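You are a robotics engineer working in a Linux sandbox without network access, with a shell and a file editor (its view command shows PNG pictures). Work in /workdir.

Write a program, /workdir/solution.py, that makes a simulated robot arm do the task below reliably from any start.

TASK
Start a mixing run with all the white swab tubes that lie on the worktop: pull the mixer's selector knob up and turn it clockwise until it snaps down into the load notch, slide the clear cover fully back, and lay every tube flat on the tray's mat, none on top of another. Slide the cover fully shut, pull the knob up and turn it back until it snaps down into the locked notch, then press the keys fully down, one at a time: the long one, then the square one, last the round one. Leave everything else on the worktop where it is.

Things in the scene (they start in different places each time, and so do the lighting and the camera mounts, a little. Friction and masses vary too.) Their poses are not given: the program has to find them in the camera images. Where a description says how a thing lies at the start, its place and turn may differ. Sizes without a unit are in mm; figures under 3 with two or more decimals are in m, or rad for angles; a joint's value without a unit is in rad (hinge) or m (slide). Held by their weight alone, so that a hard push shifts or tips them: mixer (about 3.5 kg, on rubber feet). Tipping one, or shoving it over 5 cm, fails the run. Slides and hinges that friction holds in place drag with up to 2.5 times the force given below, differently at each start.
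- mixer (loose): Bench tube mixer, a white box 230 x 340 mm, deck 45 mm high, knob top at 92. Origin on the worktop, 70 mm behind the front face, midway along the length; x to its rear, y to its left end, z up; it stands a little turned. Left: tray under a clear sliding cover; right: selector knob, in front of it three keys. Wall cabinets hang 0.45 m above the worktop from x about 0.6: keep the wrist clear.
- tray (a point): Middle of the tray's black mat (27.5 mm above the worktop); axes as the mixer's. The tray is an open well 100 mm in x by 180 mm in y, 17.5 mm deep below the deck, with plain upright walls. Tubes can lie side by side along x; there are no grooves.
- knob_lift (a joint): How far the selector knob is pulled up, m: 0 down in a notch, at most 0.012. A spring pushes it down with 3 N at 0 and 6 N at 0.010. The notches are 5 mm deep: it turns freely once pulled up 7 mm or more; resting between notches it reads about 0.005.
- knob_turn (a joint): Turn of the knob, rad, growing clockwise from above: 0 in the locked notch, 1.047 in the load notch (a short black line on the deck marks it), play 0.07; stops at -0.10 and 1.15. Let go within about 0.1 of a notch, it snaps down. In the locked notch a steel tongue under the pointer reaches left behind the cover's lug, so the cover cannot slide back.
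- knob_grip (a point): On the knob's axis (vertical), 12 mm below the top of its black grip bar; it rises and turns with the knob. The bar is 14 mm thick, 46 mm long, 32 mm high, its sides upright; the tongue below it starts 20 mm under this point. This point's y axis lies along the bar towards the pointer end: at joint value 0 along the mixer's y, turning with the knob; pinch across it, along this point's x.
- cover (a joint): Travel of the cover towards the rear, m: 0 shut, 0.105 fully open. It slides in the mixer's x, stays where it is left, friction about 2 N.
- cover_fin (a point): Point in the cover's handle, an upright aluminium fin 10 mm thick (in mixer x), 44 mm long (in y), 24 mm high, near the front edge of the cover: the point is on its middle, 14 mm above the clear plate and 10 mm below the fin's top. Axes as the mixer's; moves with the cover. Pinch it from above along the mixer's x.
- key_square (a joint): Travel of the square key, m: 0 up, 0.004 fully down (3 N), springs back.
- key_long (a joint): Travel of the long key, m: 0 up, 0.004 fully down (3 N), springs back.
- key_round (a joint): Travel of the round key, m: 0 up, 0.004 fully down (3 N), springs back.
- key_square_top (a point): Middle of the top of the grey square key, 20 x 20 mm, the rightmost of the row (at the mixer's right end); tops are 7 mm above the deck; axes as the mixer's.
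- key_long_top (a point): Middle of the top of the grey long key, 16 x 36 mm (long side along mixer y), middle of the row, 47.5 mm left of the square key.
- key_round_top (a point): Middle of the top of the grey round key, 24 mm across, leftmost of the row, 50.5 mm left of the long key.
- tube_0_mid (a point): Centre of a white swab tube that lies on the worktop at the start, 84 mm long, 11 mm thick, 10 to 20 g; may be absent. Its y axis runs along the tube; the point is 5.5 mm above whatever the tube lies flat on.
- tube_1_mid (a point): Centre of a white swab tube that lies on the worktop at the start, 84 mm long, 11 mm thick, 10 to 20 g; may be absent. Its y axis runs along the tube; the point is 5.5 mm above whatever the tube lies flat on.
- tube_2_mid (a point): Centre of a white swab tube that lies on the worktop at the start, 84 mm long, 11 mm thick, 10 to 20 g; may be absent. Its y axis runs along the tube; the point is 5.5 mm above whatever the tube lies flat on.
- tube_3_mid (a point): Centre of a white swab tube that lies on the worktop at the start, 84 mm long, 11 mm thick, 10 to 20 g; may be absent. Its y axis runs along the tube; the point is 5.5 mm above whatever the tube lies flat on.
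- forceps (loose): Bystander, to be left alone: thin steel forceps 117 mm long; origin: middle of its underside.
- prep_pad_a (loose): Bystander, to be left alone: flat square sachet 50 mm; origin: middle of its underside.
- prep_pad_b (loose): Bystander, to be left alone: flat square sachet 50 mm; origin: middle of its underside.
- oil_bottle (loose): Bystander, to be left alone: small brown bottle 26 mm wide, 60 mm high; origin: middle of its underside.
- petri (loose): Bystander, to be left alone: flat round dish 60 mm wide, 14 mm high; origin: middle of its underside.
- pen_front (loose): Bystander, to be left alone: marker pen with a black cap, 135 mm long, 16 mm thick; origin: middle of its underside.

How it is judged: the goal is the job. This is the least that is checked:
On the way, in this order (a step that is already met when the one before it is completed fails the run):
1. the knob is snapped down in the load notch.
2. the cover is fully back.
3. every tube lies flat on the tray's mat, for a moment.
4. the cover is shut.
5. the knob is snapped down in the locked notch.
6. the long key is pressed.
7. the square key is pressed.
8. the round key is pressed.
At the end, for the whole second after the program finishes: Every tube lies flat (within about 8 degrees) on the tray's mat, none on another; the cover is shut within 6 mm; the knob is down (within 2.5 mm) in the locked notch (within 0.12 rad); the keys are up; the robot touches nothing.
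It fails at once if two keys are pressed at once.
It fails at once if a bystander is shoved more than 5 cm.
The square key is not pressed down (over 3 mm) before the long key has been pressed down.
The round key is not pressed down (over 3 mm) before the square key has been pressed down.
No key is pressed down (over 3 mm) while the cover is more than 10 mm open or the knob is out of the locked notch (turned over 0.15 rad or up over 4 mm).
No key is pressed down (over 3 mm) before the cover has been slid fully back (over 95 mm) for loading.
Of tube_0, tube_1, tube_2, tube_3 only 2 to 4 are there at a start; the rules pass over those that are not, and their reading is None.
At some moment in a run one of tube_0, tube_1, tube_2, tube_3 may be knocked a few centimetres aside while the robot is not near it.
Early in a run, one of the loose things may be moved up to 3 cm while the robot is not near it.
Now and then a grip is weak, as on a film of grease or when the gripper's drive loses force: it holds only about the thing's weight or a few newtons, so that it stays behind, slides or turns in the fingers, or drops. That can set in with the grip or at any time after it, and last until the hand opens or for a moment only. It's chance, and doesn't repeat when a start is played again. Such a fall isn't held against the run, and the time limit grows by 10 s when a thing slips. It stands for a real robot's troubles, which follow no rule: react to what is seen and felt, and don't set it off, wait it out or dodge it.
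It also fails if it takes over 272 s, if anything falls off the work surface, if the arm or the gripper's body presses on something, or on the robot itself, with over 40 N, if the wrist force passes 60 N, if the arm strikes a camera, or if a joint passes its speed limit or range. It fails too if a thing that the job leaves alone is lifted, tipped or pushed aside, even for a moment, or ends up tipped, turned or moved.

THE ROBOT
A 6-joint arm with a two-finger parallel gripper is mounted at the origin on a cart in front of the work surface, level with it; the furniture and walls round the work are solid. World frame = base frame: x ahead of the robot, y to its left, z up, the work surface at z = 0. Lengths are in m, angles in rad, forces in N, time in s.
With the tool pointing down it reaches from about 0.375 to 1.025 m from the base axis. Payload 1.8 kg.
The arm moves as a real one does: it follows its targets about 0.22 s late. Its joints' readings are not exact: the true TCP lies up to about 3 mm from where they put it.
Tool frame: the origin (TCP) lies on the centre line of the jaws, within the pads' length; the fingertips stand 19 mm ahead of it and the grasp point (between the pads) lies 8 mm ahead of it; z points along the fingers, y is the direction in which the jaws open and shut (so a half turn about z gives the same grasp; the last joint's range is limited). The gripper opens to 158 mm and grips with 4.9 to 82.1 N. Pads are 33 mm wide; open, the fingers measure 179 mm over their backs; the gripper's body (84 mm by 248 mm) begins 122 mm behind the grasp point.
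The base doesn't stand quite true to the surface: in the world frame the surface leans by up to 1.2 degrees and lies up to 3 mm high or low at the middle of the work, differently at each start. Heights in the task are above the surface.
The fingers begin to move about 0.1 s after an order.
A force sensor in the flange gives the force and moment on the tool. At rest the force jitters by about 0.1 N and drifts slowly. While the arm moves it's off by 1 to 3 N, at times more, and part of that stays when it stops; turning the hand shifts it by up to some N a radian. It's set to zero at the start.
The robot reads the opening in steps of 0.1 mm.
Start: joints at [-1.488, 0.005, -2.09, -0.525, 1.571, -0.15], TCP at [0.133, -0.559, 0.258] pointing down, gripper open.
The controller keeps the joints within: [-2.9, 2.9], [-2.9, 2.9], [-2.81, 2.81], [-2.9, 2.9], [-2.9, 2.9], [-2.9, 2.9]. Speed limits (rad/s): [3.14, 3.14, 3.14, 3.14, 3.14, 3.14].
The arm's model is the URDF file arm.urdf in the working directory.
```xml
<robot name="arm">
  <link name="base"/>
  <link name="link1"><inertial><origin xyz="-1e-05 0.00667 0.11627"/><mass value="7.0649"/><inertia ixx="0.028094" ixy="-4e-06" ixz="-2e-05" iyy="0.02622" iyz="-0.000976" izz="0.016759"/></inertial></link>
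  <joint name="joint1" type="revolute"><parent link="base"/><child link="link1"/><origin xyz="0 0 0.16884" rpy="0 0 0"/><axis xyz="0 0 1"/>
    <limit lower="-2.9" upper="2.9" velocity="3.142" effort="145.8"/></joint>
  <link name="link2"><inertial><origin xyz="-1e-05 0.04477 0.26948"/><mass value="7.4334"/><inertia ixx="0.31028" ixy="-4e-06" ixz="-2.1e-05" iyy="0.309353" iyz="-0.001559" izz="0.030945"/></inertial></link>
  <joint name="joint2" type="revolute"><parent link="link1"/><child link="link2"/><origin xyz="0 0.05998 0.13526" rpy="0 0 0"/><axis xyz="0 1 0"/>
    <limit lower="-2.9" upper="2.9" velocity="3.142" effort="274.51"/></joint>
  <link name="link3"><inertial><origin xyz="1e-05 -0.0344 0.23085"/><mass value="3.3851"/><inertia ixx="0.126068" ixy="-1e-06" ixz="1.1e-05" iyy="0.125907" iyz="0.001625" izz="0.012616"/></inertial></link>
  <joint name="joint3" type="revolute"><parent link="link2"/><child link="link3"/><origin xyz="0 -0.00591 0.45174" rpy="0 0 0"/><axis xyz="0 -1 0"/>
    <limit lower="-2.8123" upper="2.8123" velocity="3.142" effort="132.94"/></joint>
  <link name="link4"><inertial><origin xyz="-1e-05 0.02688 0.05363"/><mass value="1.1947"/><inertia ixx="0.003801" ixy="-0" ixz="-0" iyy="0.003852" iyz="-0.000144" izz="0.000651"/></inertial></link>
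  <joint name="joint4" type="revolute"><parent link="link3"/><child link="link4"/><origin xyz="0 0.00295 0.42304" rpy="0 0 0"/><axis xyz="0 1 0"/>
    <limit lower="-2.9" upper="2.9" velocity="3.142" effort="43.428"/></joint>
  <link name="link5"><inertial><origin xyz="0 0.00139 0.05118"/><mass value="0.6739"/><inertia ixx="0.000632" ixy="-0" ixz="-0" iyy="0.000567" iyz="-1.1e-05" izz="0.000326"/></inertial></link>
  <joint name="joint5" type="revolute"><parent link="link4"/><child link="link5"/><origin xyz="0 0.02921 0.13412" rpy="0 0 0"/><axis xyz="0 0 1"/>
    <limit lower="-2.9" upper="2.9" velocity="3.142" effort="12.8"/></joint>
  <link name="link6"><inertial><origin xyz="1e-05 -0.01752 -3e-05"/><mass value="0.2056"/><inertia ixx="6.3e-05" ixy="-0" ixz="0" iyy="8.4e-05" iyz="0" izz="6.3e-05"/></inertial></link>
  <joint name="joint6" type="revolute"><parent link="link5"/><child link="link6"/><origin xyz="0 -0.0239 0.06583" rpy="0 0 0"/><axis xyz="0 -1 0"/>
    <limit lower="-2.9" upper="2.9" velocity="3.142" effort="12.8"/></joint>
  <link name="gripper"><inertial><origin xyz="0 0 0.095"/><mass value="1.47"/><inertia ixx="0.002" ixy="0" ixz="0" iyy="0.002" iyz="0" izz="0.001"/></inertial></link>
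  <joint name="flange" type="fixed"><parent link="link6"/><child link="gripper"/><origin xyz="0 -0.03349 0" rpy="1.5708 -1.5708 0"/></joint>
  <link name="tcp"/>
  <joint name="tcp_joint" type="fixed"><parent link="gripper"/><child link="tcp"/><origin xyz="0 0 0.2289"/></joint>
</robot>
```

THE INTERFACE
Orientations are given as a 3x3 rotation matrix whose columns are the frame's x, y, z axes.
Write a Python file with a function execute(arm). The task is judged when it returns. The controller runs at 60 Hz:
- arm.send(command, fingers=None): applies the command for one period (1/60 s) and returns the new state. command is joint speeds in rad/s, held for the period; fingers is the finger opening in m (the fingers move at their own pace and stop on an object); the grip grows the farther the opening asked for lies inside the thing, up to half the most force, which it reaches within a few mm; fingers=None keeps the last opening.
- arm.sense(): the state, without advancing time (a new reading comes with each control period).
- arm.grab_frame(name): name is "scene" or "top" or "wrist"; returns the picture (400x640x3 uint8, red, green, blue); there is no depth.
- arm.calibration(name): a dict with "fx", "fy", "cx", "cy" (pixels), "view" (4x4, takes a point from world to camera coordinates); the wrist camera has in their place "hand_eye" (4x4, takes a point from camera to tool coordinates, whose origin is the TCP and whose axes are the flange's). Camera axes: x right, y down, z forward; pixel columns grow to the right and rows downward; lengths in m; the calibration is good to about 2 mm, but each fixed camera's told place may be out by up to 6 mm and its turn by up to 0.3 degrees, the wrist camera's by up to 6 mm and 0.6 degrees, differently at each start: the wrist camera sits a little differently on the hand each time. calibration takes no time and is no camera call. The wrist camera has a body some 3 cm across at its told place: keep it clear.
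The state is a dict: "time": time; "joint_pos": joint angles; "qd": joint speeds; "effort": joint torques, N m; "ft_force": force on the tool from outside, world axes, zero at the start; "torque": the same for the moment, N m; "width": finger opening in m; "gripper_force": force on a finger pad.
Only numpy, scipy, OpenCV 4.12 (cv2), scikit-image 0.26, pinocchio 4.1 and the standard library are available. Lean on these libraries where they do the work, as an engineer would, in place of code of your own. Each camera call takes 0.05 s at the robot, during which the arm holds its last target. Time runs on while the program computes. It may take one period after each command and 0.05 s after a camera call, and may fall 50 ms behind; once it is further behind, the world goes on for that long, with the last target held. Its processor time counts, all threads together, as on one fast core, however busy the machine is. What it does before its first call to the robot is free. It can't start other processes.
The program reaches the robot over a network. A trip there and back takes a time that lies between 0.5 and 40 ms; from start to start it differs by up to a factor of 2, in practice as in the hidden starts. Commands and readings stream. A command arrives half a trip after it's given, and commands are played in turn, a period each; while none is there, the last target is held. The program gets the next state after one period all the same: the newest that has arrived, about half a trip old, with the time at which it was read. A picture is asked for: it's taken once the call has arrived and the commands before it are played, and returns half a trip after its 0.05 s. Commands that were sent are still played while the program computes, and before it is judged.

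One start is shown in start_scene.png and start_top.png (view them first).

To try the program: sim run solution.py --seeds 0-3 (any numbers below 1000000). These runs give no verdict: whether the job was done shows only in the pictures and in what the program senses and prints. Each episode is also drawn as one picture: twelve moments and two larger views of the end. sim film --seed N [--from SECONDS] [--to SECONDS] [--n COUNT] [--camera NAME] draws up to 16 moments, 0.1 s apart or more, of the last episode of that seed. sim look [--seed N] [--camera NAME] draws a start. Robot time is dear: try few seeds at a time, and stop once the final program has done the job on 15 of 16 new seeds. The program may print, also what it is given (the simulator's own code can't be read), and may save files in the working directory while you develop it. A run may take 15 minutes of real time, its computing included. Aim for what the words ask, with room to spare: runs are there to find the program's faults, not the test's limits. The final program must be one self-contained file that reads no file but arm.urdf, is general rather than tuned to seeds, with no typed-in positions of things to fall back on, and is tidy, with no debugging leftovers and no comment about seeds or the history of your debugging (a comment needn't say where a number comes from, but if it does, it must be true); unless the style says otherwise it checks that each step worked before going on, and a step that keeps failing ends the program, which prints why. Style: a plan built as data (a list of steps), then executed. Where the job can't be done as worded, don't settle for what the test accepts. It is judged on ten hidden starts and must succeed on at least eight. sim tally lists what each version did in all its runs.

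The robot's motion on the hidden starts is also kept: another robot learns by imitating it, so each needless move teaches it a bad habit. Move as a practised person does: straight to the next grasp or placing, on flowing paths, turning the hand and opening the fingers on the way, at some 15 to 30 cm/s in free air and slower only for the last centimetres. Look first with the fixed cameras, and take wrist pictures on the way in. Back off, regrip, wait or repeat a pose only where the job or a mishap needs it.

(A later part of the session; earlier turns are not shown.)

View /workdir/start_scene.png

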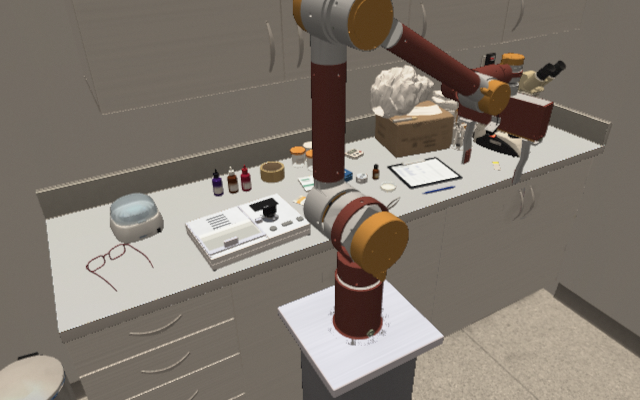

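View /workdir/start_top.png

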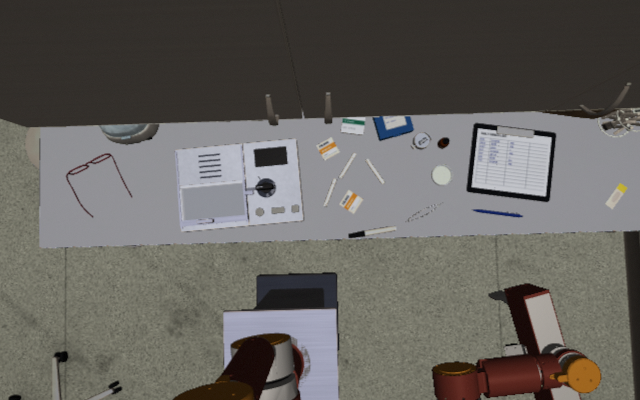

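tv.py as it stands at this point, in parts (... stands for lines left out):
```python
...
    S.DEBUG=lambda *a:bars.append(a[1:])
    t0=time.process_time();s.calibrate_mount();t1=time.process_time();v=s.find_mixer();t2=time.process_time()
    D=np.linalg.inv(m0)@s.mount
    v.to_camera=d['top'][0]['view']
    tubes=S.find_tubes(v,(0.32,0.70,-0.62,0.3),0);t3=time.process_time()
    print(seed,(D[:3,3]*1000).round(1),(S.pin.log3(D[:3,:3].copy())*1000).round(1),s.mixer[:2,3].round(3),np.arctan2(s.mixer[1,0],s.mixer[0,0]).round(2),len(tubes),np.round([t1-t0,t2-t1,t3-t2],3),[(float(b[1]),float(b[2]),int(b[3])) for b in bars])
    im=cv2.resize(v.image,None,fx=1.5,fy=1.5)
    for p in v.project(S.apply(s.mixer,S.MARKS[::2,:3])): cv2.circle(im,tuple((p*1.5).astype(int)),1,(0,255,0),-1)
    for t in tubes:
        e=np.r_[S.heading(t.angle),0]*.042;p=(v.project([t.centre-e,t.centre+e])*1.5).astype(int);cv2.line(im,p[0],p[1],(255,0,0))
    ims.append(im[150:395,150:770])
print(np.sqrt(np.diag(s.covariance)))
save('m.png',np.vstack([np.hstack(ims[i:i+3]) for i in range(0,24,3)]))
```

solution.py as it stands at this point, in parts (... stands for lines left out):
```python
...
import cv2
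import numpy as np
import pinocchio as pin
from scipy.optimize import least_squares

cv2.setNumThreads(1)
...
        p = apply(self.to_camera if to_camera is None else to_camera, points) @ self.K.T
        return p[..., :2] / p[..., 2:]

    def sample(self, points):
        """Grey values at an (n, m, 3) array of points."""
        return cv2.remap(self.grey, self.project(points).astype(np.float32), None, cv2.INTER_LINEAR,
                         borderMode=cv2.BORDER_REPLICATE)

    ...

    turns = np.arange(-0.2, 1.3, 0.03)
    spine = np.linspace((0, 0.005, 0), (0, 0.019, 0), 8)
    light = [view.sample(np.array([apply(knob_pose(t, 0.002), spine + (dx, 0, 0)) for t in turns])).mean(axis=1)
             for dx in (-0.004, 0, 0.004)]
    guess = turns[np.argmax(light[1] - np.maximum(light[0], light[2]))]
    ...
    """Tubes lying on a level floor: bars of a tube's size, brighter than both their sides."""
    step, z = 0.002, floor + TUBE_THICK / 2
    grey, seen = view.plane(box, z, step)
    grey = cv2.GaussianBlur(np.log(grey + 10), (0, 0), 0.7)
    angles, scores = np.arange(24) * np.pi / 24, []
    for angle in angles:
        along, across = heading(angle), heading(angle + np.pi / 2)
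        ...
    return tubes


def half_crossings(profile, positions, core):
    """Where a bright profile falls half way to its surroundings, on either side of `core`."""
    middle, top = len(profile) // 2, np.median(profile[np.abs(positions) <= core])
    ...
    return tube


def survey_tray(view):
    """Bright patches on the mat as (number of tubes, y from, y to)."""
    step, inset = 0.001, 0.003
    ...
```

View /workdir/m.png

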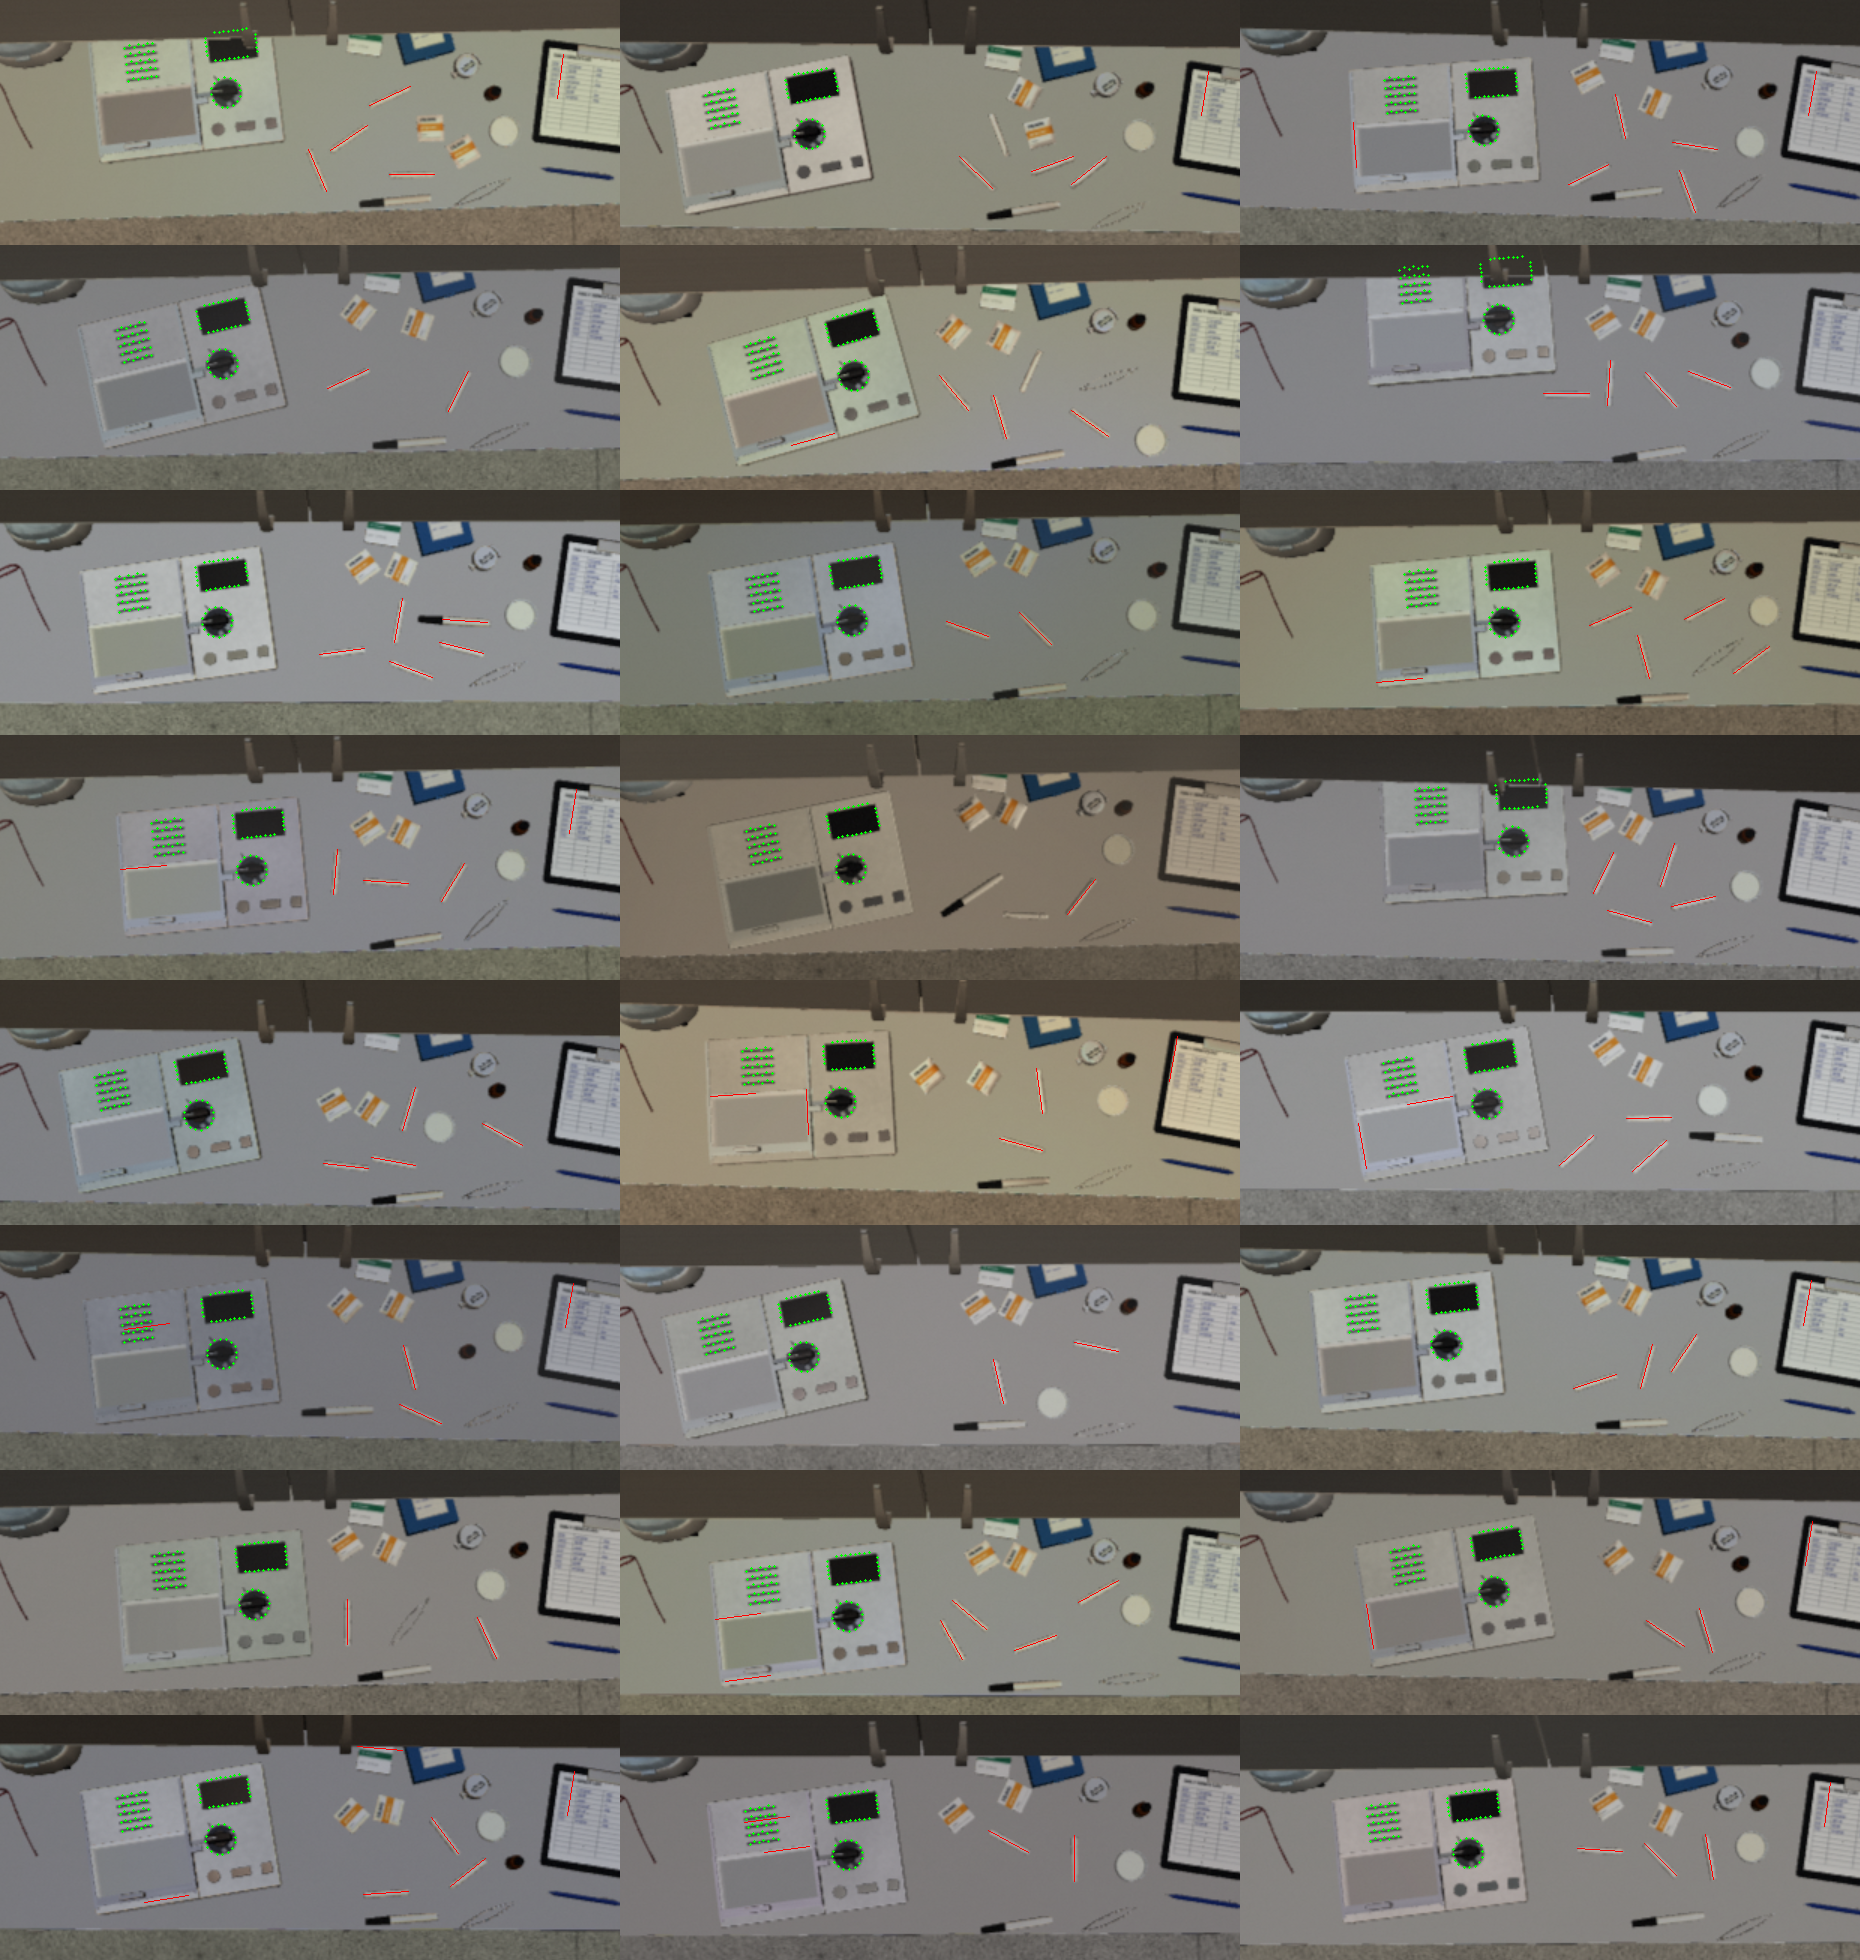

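```bash
cd /workdir; python - <<'E'
s=open('solution.py').read()
a=s.index('def half_crossings');b=s.index('def survey_tray')
s=s[:a]+'''def extent(profile, places, level, gap):
    """Ends of the stretch round the middle in which a profile passes `level`; dips under `gap` are bridged."""
    above = ndimage.binary_closing(profile > level, np.ones(round(gap / (places[1] - places[0])) | 1))
    labels, _ = ndimage.label(above)
    if not above[len(above) // 2]:
        return None
    cells = np.flatnonzero(labels == labels[len(above) // 2])
    return places[cells[[0, -1]]] + np.array([-0.5, 0.5]) * (places[1] - places[0])


def measure_tube(view, tube):
    """Refine a rough tube by its outline against the floor; None if it has not a tube's size."""
    u, v = np.arange(-140, 141) * 0.0005, np.arange(-32, 33) * 0.0005
    grid = np.stack([*np.meshgrid(u, v, indexing="ij"), np.zeros((len(u), len(v)))], axis=-1)
    for _ in range(2):
        frame = planar(*tube.centre[:2], tube.angle, tube.centre[2])
        patch = view.sample(apply(frame, grid), view.image).astype(np.float32)
        flanks = patch[np.abs(u) < 0.045][::4, (np.abs(v) > 0.009) & (np.abs(v) < 0.014)][:, ::2].reshape(-1, 3)
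        floor = np.median(flanks, axis=0)
        halves = [np.linalg.norm(patch[np.abs(u - at) < 0.014].mean(axis=0) - floor, axis=1) for at in (-0.018, 0.018)]
        sides = [extent(half, v, 0.35 * half[np.abs(v) < 0.004].max(), 0.003) for half in halves]
        spine = np.linalg.norm(patch[:, np.abs(v) < 0.0026].mean(axis=1) - floor, axis=1)
        ends = extent(spine, u, 0.35 * np.median(spine[np.abs(u) < 0.03]), 0.005)
        if any(part is None for part in (ends, *sides)):
            return None
        near, far = np.mean(sides, axis=1)
        tube = Tube(apply(frame, [np.mean(ends), (near + far) / 2, 0]), wrap_half(tube.angle + (far - near) / 0.036))
    length, thick = ends[1] - ends[0], np.mean(np.diff(sides))
    clutter = np.median(np.linalg.norm(flanks - floor, axis=1)) / np.linalg.norm(floor)
    DEBUG("bar", tube.centre.round(3), round(length * 1000, 1), round(thick * 1000, 1), round(clutter * 100, 1))
    if abs(length - TUBE_LENGTH) > 0.010 or not 0.005 < thick < 0.016 or clutter > 0.05:
        return None
    return tube


'''+s[b:]
s=s.replace('from scipy.optimize','from scipy import ndimage\nfrom scipy.optimize')
s=s.replace('''    def sample(self, points):
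        """Grey values at an (n, m, 3) array of points."""
        return cv2.remap(self.grey, self.project(points)''','''    def sample(self, points, values):
        """Values of a picture at an (n, m, 3) array of points."""
        return cv2.remap(values, self.project(points)''')
s=s.replace("for t in turns])).mean(axis=1)","for t in turns]), view.grey).mean(axis=1)")
s=s.replace('''    grey = cv2.GaussianBlur(np.log(grey + 10), (0, 0), 0.7)
    angles''','''    cells = np.moveaxis(np.indices(grey.shape), 0, -1) * step + (box[0], box[2])
    seen &= inside(cells, BODY, 0.003) == (floor > 0)
    grey = cv2.GaussianBlur(np.log(grey + 10), (0, 0), 0.7)
    angles''')
open('solution.py','w').write(s)
s=open('tv.py').read()
s=s.replace("    v.to_camera=d['top'][0]['view']\n","").replace("(0.32,0.70,-0.62,0.3)","(-0.25,0.25,-0.75,-0.1)").replace("S.apply(s.mixer,S.MARKS[::2,:3])","S.MARKS[::2,:3]").replace("int(b[3])","float(b[3])")
s=s.replace("(D[:3,3]*1000).round(1),(S.pin.log3(D[:3,:3].copy())*1000).round(1),s.mixer[:2,3].round(3),np.arctan2(s.mixer[1,0],s.mixer[0,0]).round(2),","")
s=s.replace("    ims.append(","""    if seed in (15,24,11):
        w=S.View(R.arm.grab_frame('wrist'),d['wrist'][0],np.linalg.inv(s.mount));b=cv2.resize(np.clip(w.image*1.6,0,255).astype(np.uint8),None,fx=4,fy=4,interpolation=cv2.INTER_CUBIC)
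        for p in w.project(S.pad_outline(.1578)[:,:3]): cv2.circle(b,tuple((p*4+1.5).round().astype(int)),1,(0,255,255),-1)
        pi.append(b[760:1200,460:1860])
    ims.append(""").replace("ims=[]","ims=[];pi=[]")+"save('m2.png',np.vstack(pi))\n"
open('tv.py','w').write(s)
E
OMP_NUM_THREADS=1 python tv.py
```

View /workdir/m.png

View /workdir/m2.png

```text
10 4 [0.038 0.262 0.413] [(86.0, 10.8, 0.6000000238418579), (79.0, 7.3, 0.6000000238418579), (84.0, 7.0, 0.6000000238418579), (83.0, 7.5, 0.6000000238418579), (135.5, 13.3, 10.899999618530273), (122.0, 16.2, 1.2000000476837158), (135.5, 16.2, 20.0), (72.0, 22.3, 21.0), (59.5, 26.5, 22.200000762939453), (135.5, 17.2, 3.799999952316284), (135.5, 29.5, 23.299999237060547), (64.0, 14.8, 1.899999976158142), (135.5, 29.5, 64.9000015258789), (135.5, 28.0, 9.699999809265137), (64.0, 26.3, 10.300000190734863)]
11 4 [0.037 0.245 0.071] [(75.0, 9.5, 0.4000000059604645), (79.5, 11.5, 0.4000000059604645), (105.0, 14.5, 23.0), (78.0, 7.5, 0.4000000059604645), (83.0, 7.5, 0.6000000238418579), (85.0, 17.5, 23.5), (123.0, 16.0, 1.2999999523162842), (135.5, 28.5, 25.799999237060547), (135.5, 27.3, 48.099998474121094), (135.5, 29.5, 13.600000381469727), (47.0, 24.2, 20.799999237060547), (86.5, 18.5, 2.5999999046325684), (135.5, 26.8, 38.5), (59.0, 14.3, 1.7000000476837158), (109.5, 12.8, 2.5999999046325684)]
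12 4 [0.025 0.219 0.588] [(81.5, 8.5, 0.4000000059604645), (83.5, 8.5, 0.6000000238418579), (81.0, 8.5, 0.4000000059604645), (81.0, 8.2, 0.6000000238418579), (124.5, 14.3, 1.100000023841858), (135.5, 29.5, 86.80000305175781), (51.5, 16.0, 3.9000000953674316), (135.5, 17.2, 4.0), (129.0, 27.5, 39.599998474121094), (64.5, 16.8, 3.200000047683716), (100.5, 22.3, 41.70000076293945), (135.5, 28.5, 10.800000190734863), (135.5, 29.5, 69.9000015258789)]
13 2 [0.036 0.281 0.227] [(124.0, 14.5, 1.100000023841858), (85.0, 7.8, 0.4000000059604645), (83.0, 8.0, 0.6000000238418579), (133.5, 29.5, 20.700000762939453), (60.5, 22.0, 26.200000762939453), (66.5, 15.5, 2.4000000953674316), (63.5, 15.8, 2.4000000953674316), (100.0, 24.0, 4.599999904632568), (104.0, 21.5, 11.699999809265137), (53.0, 23.2, 1.100000023841858), (135.5, 29.5, 68.5999984741211), (50.0, 27.3, 6.300000190734863), (135.5, 29.5, 68.0999984741211), (135.5, 26.8, 2.0999999046325684)]
14 4 [0.037 0.287 0.308] [(119.0, 9.0, 22.0), (83.0, 10.8, 0.800000011920929), (82.5, 7.0, 0.8999999761581421), (111.0, 17.2, 23.799999237060547), (88.5, 7.3, 0.6000000238418579), (135.5, 29.5, 26.200000762939453), (84.5, 11.5, 0.8999999761581421), (126.0, 15.2, 1.2000000476837158), (68.5, 14.5, 1.399999976158142), (80.0, 22.8, 10.600000381469727), (135.5, 16.8, 4.0), (124.0, 27.8, 47.400001525878906), (135.5, 23.8, 4.400000095367432), (135.5, 29.5, 66.80000305175781), (65.5, 14.8, 1.399999976158142)]
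15 4 [0.039 0.265 0.22 ] [(112.5, 9.2, 21.5), (85.5, 9.0, 0.4000000059604645), (84.0, 8.8, 0.4000000059604645), (85.5, 9.0, 0.6000000238418579), (84.5, 8.2, 0.4000000059604645), (128.0, 12.5, 4.099999904632568), (76.0, 17.2, 6.699999809265137), (135.5, 17.5, 3.200000047683716), (135.5, 29.5, 66.4000015258789), (135.5, 14.5, 4.199999809265137), (135.5, 29.5, 41.599998474121094), (135.5, 6.8, 2.0999999046325684), (135.5, 29.2, 10.300000190734863), (135.5, 29.5, 36.900001525878906)]
16 4 [0.494 0.294 0.647] [(83.5, 8.2, 0.4000000059604645), (82.5, 8.0, 0.6000000238418579), (82.0, 8.0, 0.4000000059604645), (81.0, 8.5, 0.4000000059604645), (123.0, 16.5, 1.2000000476837158), (135.5, 29.2, 85.5999984741211), (66.0, 16.0, 2.0), (135.5, 29.5, 9.800000190734863), (87.0, 25.5, 23.700000762939453), (97.5, 22.5, 77.19999694824219), (135.5, 29.5, 46.70000076293945), (135.5, 29.5, 12.600000381469727), (135.5, 25.2, 18.100000381469727), (49.0, 26.5, 4.099999904632568)]
17 2 [0.028 0.257 0.173] [(83.5, 8.5, 0.699999988079071), (122.0, 16.8, 1.899999976158142), (84.5, 8.2, 0.699999988079071), (135.5, 29.5, 64.30000305175781), (135.5, 28.0, 41.400001525878906), (135.5, 17.0, 4.099999904632568), (67.5, 16.2, 3.700000047683716), (135.5, 28.3, 29.299999237060547), (135.5, 28.3, 8.600000381469727), (86.0, 19.8, 22.299999237060547), (114.0, 22.5, 10.899999618530273), (135.5, 28.3, 10.600000381469727), (135.5, 28.8, 13.600000381469727), (95.5, 18.5, 2.700000047683716)]
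18 4 [0.031 0.261 0.23 ] [(116.0, 9.5, 21.100000381469727), (108.5, 17.2, 24.799999237060547), (75.0, 6.5, 0.6000000238418579), (81.5, 6.8, 0.4000000059604645), (78.5, 6.5, 0.6000000238418579), (80.0, 10.8, 0.6000000238418579), (135.5, 16.8, 20.700000762939453), (127.0, 18.0, 1.7999999523162842), (135.5, 16.8, 3.799999952316284), (135.5, 26.8, 23.5), (135.5, 29.5, 3.9000000953674316), (76.0, 21.0, 9.600000381469727), (80.0, 23.8, 13.0), (135.5, 28.3, 50.599998474121094), (135.5, 29.5, 58.400001525878906)]
19 3 [0.029 0.258 0.341] [(78.0, 9.5, 0.6000000238418579), (83.5, 8.0, 0.4000000059604645), (126.5, 17.0, 1.2999999523162842), (84.0, 8.0, 0.4000000059604645), (135.0, 29.5, 29.299999237060547), (135.5, 17.0, 3.9000000953674316), (135.5, 29.2, 47.5), (94.5, 29.5, 10.699999809265137), (135.5, 29.5, 85.5), (135.5, 13.0, 3.299999952316284), (135.5, 28.0, 41.5), (98.5, 18.3, 28.399999618530273)]
20 1 [0.031 0.253 1.005] [(135.5, 25.8, 21.899999618530273), (123.5, 16.5, 0.699999988079071), (71.0, 12.5, 0.5), (85.5, 11.2, 0.699999988079071), (135.5, 23.2, 18.5), (131.0, 29.5, 42.099998474121094), (135.5, 17.2, 3.799999952316284), (115.0, 16.8, 3.4000000953674316), (46.0, 26.3, 12.199999809265137), (135.5, 29.5, 2.0999999046325684), (135.5, 28.0, 31.899999618530273), (135.5, 25.8, 36.79999923706055), (49.5, 19.0, 2.0), (135.5, 26.8, 6.099999904632568), (132.5, 29.5, 18.399999618530273)]
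21 4 [0.075 0.259 0.469] [(135.5, 18.3, 61.70000076293945), (85.5, 8.5, 0.4000000059604645), (80.0, 8.5, 0.6000000238418579), (82.0, 8.5, 0.6000000238418579), (82.0, 8.5, 0.5), (123.0, 14.8, 1.100000023841858), (135.5, 8.2, 3.200000047683716), (134.5, 29.5, 31.600000381469727), (59.5, 24.8, 37.0), (66.5, 24.5, 28.600000381469727), (135.5, 17.5, 4.0), (69.0, 21.8, 6.0), (135.5, 22.2, 17.600000381469727), (130.5, 29.0, 10.699999809265137), (82.5, 22.0, 7.300000190734863), (135.5, 29.5, 13.0)]
22 4 [0.034 0.266 0.092] [(82.0, 8.5, 0.4000000059604645), (82.5, 8.5, 0.4000000059604645), (81.5, 8.2, 0.4000000059604645), (58.5, 17.5, 32.70000076293945), (123.5, 15.5, 0.800000011920929), (82.0, 8.5, 0.6000000238418579), (67.0, 21.5, 3.4000000953674316), (62.5, 18.8, 2.0), (123.0, 26.8, 34.20000076293945), (64.0, 22.5, 6.199999809265137), (58.0, 14.2, 2.299999952316284), (49.5, 26.3, 4.900000095367432)]
23 2 [0.036 0.263 0.09 ] [(81.5, 7.5, 0.6000000238418579), (80.5, 6.5, 0.4000000059604645), (135.5, 29.5, 12.0), (111.0, 25.5, 24.600000381469727), (135.5, 29.5, 85.80000305175781), (135.5, 29.5, 7.199999809265137), (135.5, 18.0, 3.9000000953674316), (108.5, 27.5, 43.20000076293945), (119.0, 17.5, 3.700000047683716), (134.0, 29.5, 23.600000381469727), (135.5, 26.3, 22.899999618530273), (135.5, 29.5, 35.599998474121094), (54.0, 26.0, 9.5), (135.5, 29.5, 10.699999809265137)]
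24 3 [0.034 0.204 0.193] [(135.5, 29.5, 50.5), (83.0, 11.2, 0.4000000059604645), (125.5, 16.0, 1.2000000476837158), (83.0, 9.0, 0.4000000059604645), (84.5, 9.3, 0.6000000238418579), (67.0, 17.2, 5.400000095367432), (63.0, 26.5, 43.79999923706055), (135.5, 29.5, 49.29999923706055), (135.5, 15.3, 3.9000000953674316), (135.5, 29.5, 4.099999904632568), (84.5, 25.0, 34.900001525878906), (64.0, 26.3, 43.599998474121094), (135.5, 25.8, 13.300000190734863), (131.0, 29.5, 35.20000076293945), (53.5, 25.2, 24.899999618530273), (57.5, 13.5, 2.299999952316284)]
25 2 [0.287 0.27  0.962] [(83.5, 8.2, 0.699999988079071), (81.0, 8.2, 0.5), (124.5, 15.8, 0.800000011920929), (135.5, 29.5, 59.5), (120.5, 27.0, 33.70000076293945), (135.5, 17.0, 3.9000000953674316), (68.0, 15.8, 2.700000047683716), (78.5, 24.2, 10.800000190734863), (135.5, 29.5, 52.099998474121094), (135.5, 29.2, 44.099998474121094), (51.0, 26.8, 11.399999618530273), (58.5, 14.0, 2.0999999046325684), (48.5, 25.8, 5.400000095367432), (46.0, 24.2, 2.799999952316284)]
26 2 [0.033 0.292 0.198] [(84.5, 8.5, 0.4000000059604645), (83.5, 8.8, 0.6000000238418579), (123.0, 15.0, 0.699999988079071), (135.5, 22.8, 22.299999237060547), (73.0, 16.8, 3.0999999046325684), (64.5, 15.8, 2.200000047683716), (120.5, 28.0, 36.29999923706055), (135.5, 29.5, 15.199999809265137), (105.5, 19.0, 2.0999999046325684), (49.5, 28.3, 14.0), (135.5, 29.5, 9.399999618530273), (135.5, 19.3, 1.899999976158142), (135.5, 23.2, 2.5999999046325684), (70.0, 23.8, 2.799999952316284)]
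27 3 [0.03  0.259 0.292] [(135.5, 29.5, 9.300000190734863), (81.0, 10.8, 0.6000000238418579), (80.5, 7.0, 0.6000000238418579), (119.0, 15.2, 1.2000000476837158), (81.5, 9.3, 0.5), (135.0, 29.5, 21.399999618530273), (45.5, 22.5, 14.699999809265137), (115.0, 26.8, 36.599998474121094), (135.5, 14.5, 3.799999952316284), (114.0, 13.3, 6.599999904632568), (71.0, 24.8, 15.699999809265137), (109.0, 27.5, 11.399999618530273), (135.5, 25.5, 44.0), (48.5, 24.2, 11.899999618530273)]
28 2 [0.03  0.288 0.263] [(110.0, 10.2, 23.899999618530273), (85.0, 8.8, 0.4000000059604645), (122.5, 15.3, 1.399999976158142), (80.5, 9.8, 0.6000000238418579), (135.5, 29.5, 70.4000015258789), (135.5, 22.2, 20.600000381469727), (135.5, 16.8, 3.9000000953674316), (65.5, 23.8, 41.79999923706055), (135.5, 29.5, 19.600000381469727), (132.5, 29.0, 12.800000190734863), (49.0, 27.3, 10.5), (57.0, 20.8, 34.099998474121094), (112.0, 29.5, 25.899999618530273), (135.5, 29.5, 46.400001525878906)]
29 5 [0.036 0.298 0.117] [(83.5, 8.0, 0.6000000238418579), (82.5, 7.8, 0.4000000059604645), (82.0, 7.8, 0.6000000238418579), (81.5, 8.0, 0.4000000059604645), (123.5, 14.8, 1.0), (135.5, 29.2, 86.0999984741211), (125.5, 25.2, 38.900001525878906), (135.5, 16.0, 3.799999952316284), (67.0, 15.8, 2.4000000953674316), (135.5, 29.5, 69.5999984741211), (121.5, 22.2, 10.600000381469727), (87.5, 15.5, 2.5)]
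30 1 [0.037 0.278 0.116] [(102.0, 10.5, 29.299999237060547), (126.5, 18.8, 1.100000023841858), (83.5, 12.8, 0.4000000059604645), (70.5, 11.5, 0.6000000238418579), (68.5, 16.5, 3.200000047683716), (135.5, 29.5, 72.9000015258789), (135.5, 22.5, 2.799999952316284), (80.0, 25.2, 19.5), (124.0, 29.5, 49.29999923706055), (135.5, 14.8, 4.099999904632568), (135.5, 20.0, 16.200000762939453), (135.5, 25.0, 49.20000076293945), (47.0, 24.5, 19.600000381469727), (135.5, 29.5, 26.799999237060547), (84.0, 19.8, 37.20000076293945)]
31 3 [0.029 0.228 0.229] [(96.5, 11.5, 38.099998474121094), (83.5, 11.5, 0.699999988079071), (81.0, 8.5, 0.5), (81.0, 7.5, 0.699999988079071), (122.0, 17.2, 1.399999976158142), (77.0, 19.5, 6.5), (88.5, 23.2, 24.700000762939453), (65.0, 16.2, 2.799999952316284), (135.5, 29.5, 89.19999694824219), (95.0, 18.8, 4.300000190734863), (135.5, 17.5, 3.9000000953674316), (83.5, 22.3, 12.399999618530273), (121.0, 26.8, 42.79999923706055), (135.5, 29.5, 87.19999694824219), (49.5, 26.5, 5.900000095367432), (41.0, 17.8, 2.799999952316284)]
32 2 [0.028 0.219 0.164] [(83.5, 8.8, 0.5), (82.5, 9.5, 0.5), (126.0, 16.0, 0.800000011920929), (135.5, 29.5, 41.70000076293945), (71.5, 17.2, 4.599999904632568), (135.5, 28.3, 86.5), (109.5, 26.5, 41.599998474121094), (135.5, 17.0, 4.0), (135.5, 16.5, 6.0), (51.0, 26.5, 14.0), (120.5, 21.2, 9.800000190734863), (135.5, 17.0, 2.9000000953674316), (135.5, 23.5, 10.800000190734863)]
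33 3 [0.032 0.259 0.249] [(119.0, 29.5, 7.599999904632568), (82.0, 9.2, 0.4000000059604645), (125.5, 14.8, 1.0), (82.5, 12.5, 0.4000000059604645), (84.5, 7.8, 0.4000000059604645), (135.5, 7.5, 1.100000023841858), (135.5, 29.5, 20.600000381469727), (58.5, 20.8, 36.70000076293945), (135.5, 15.0, 3.799999952316284), (135.5, 29.5, 5.800000190734863), (64.5, 16.2, 2.5999999046325684), (61.0, 16.5, 3.200000047683716), (50.0, 26.3, 3.0999999046325684), (135.5, 29.5, 86.0999984741211), (89.0, 16.0, 9.600000381469727), (135.5, 29.5, 37.20000076293945)]
[0.0006 0.001  0.0002 0.0048 0.0025 0.0012 0.01   0.01   0.005  0.015  0.015  0.03  ]
```

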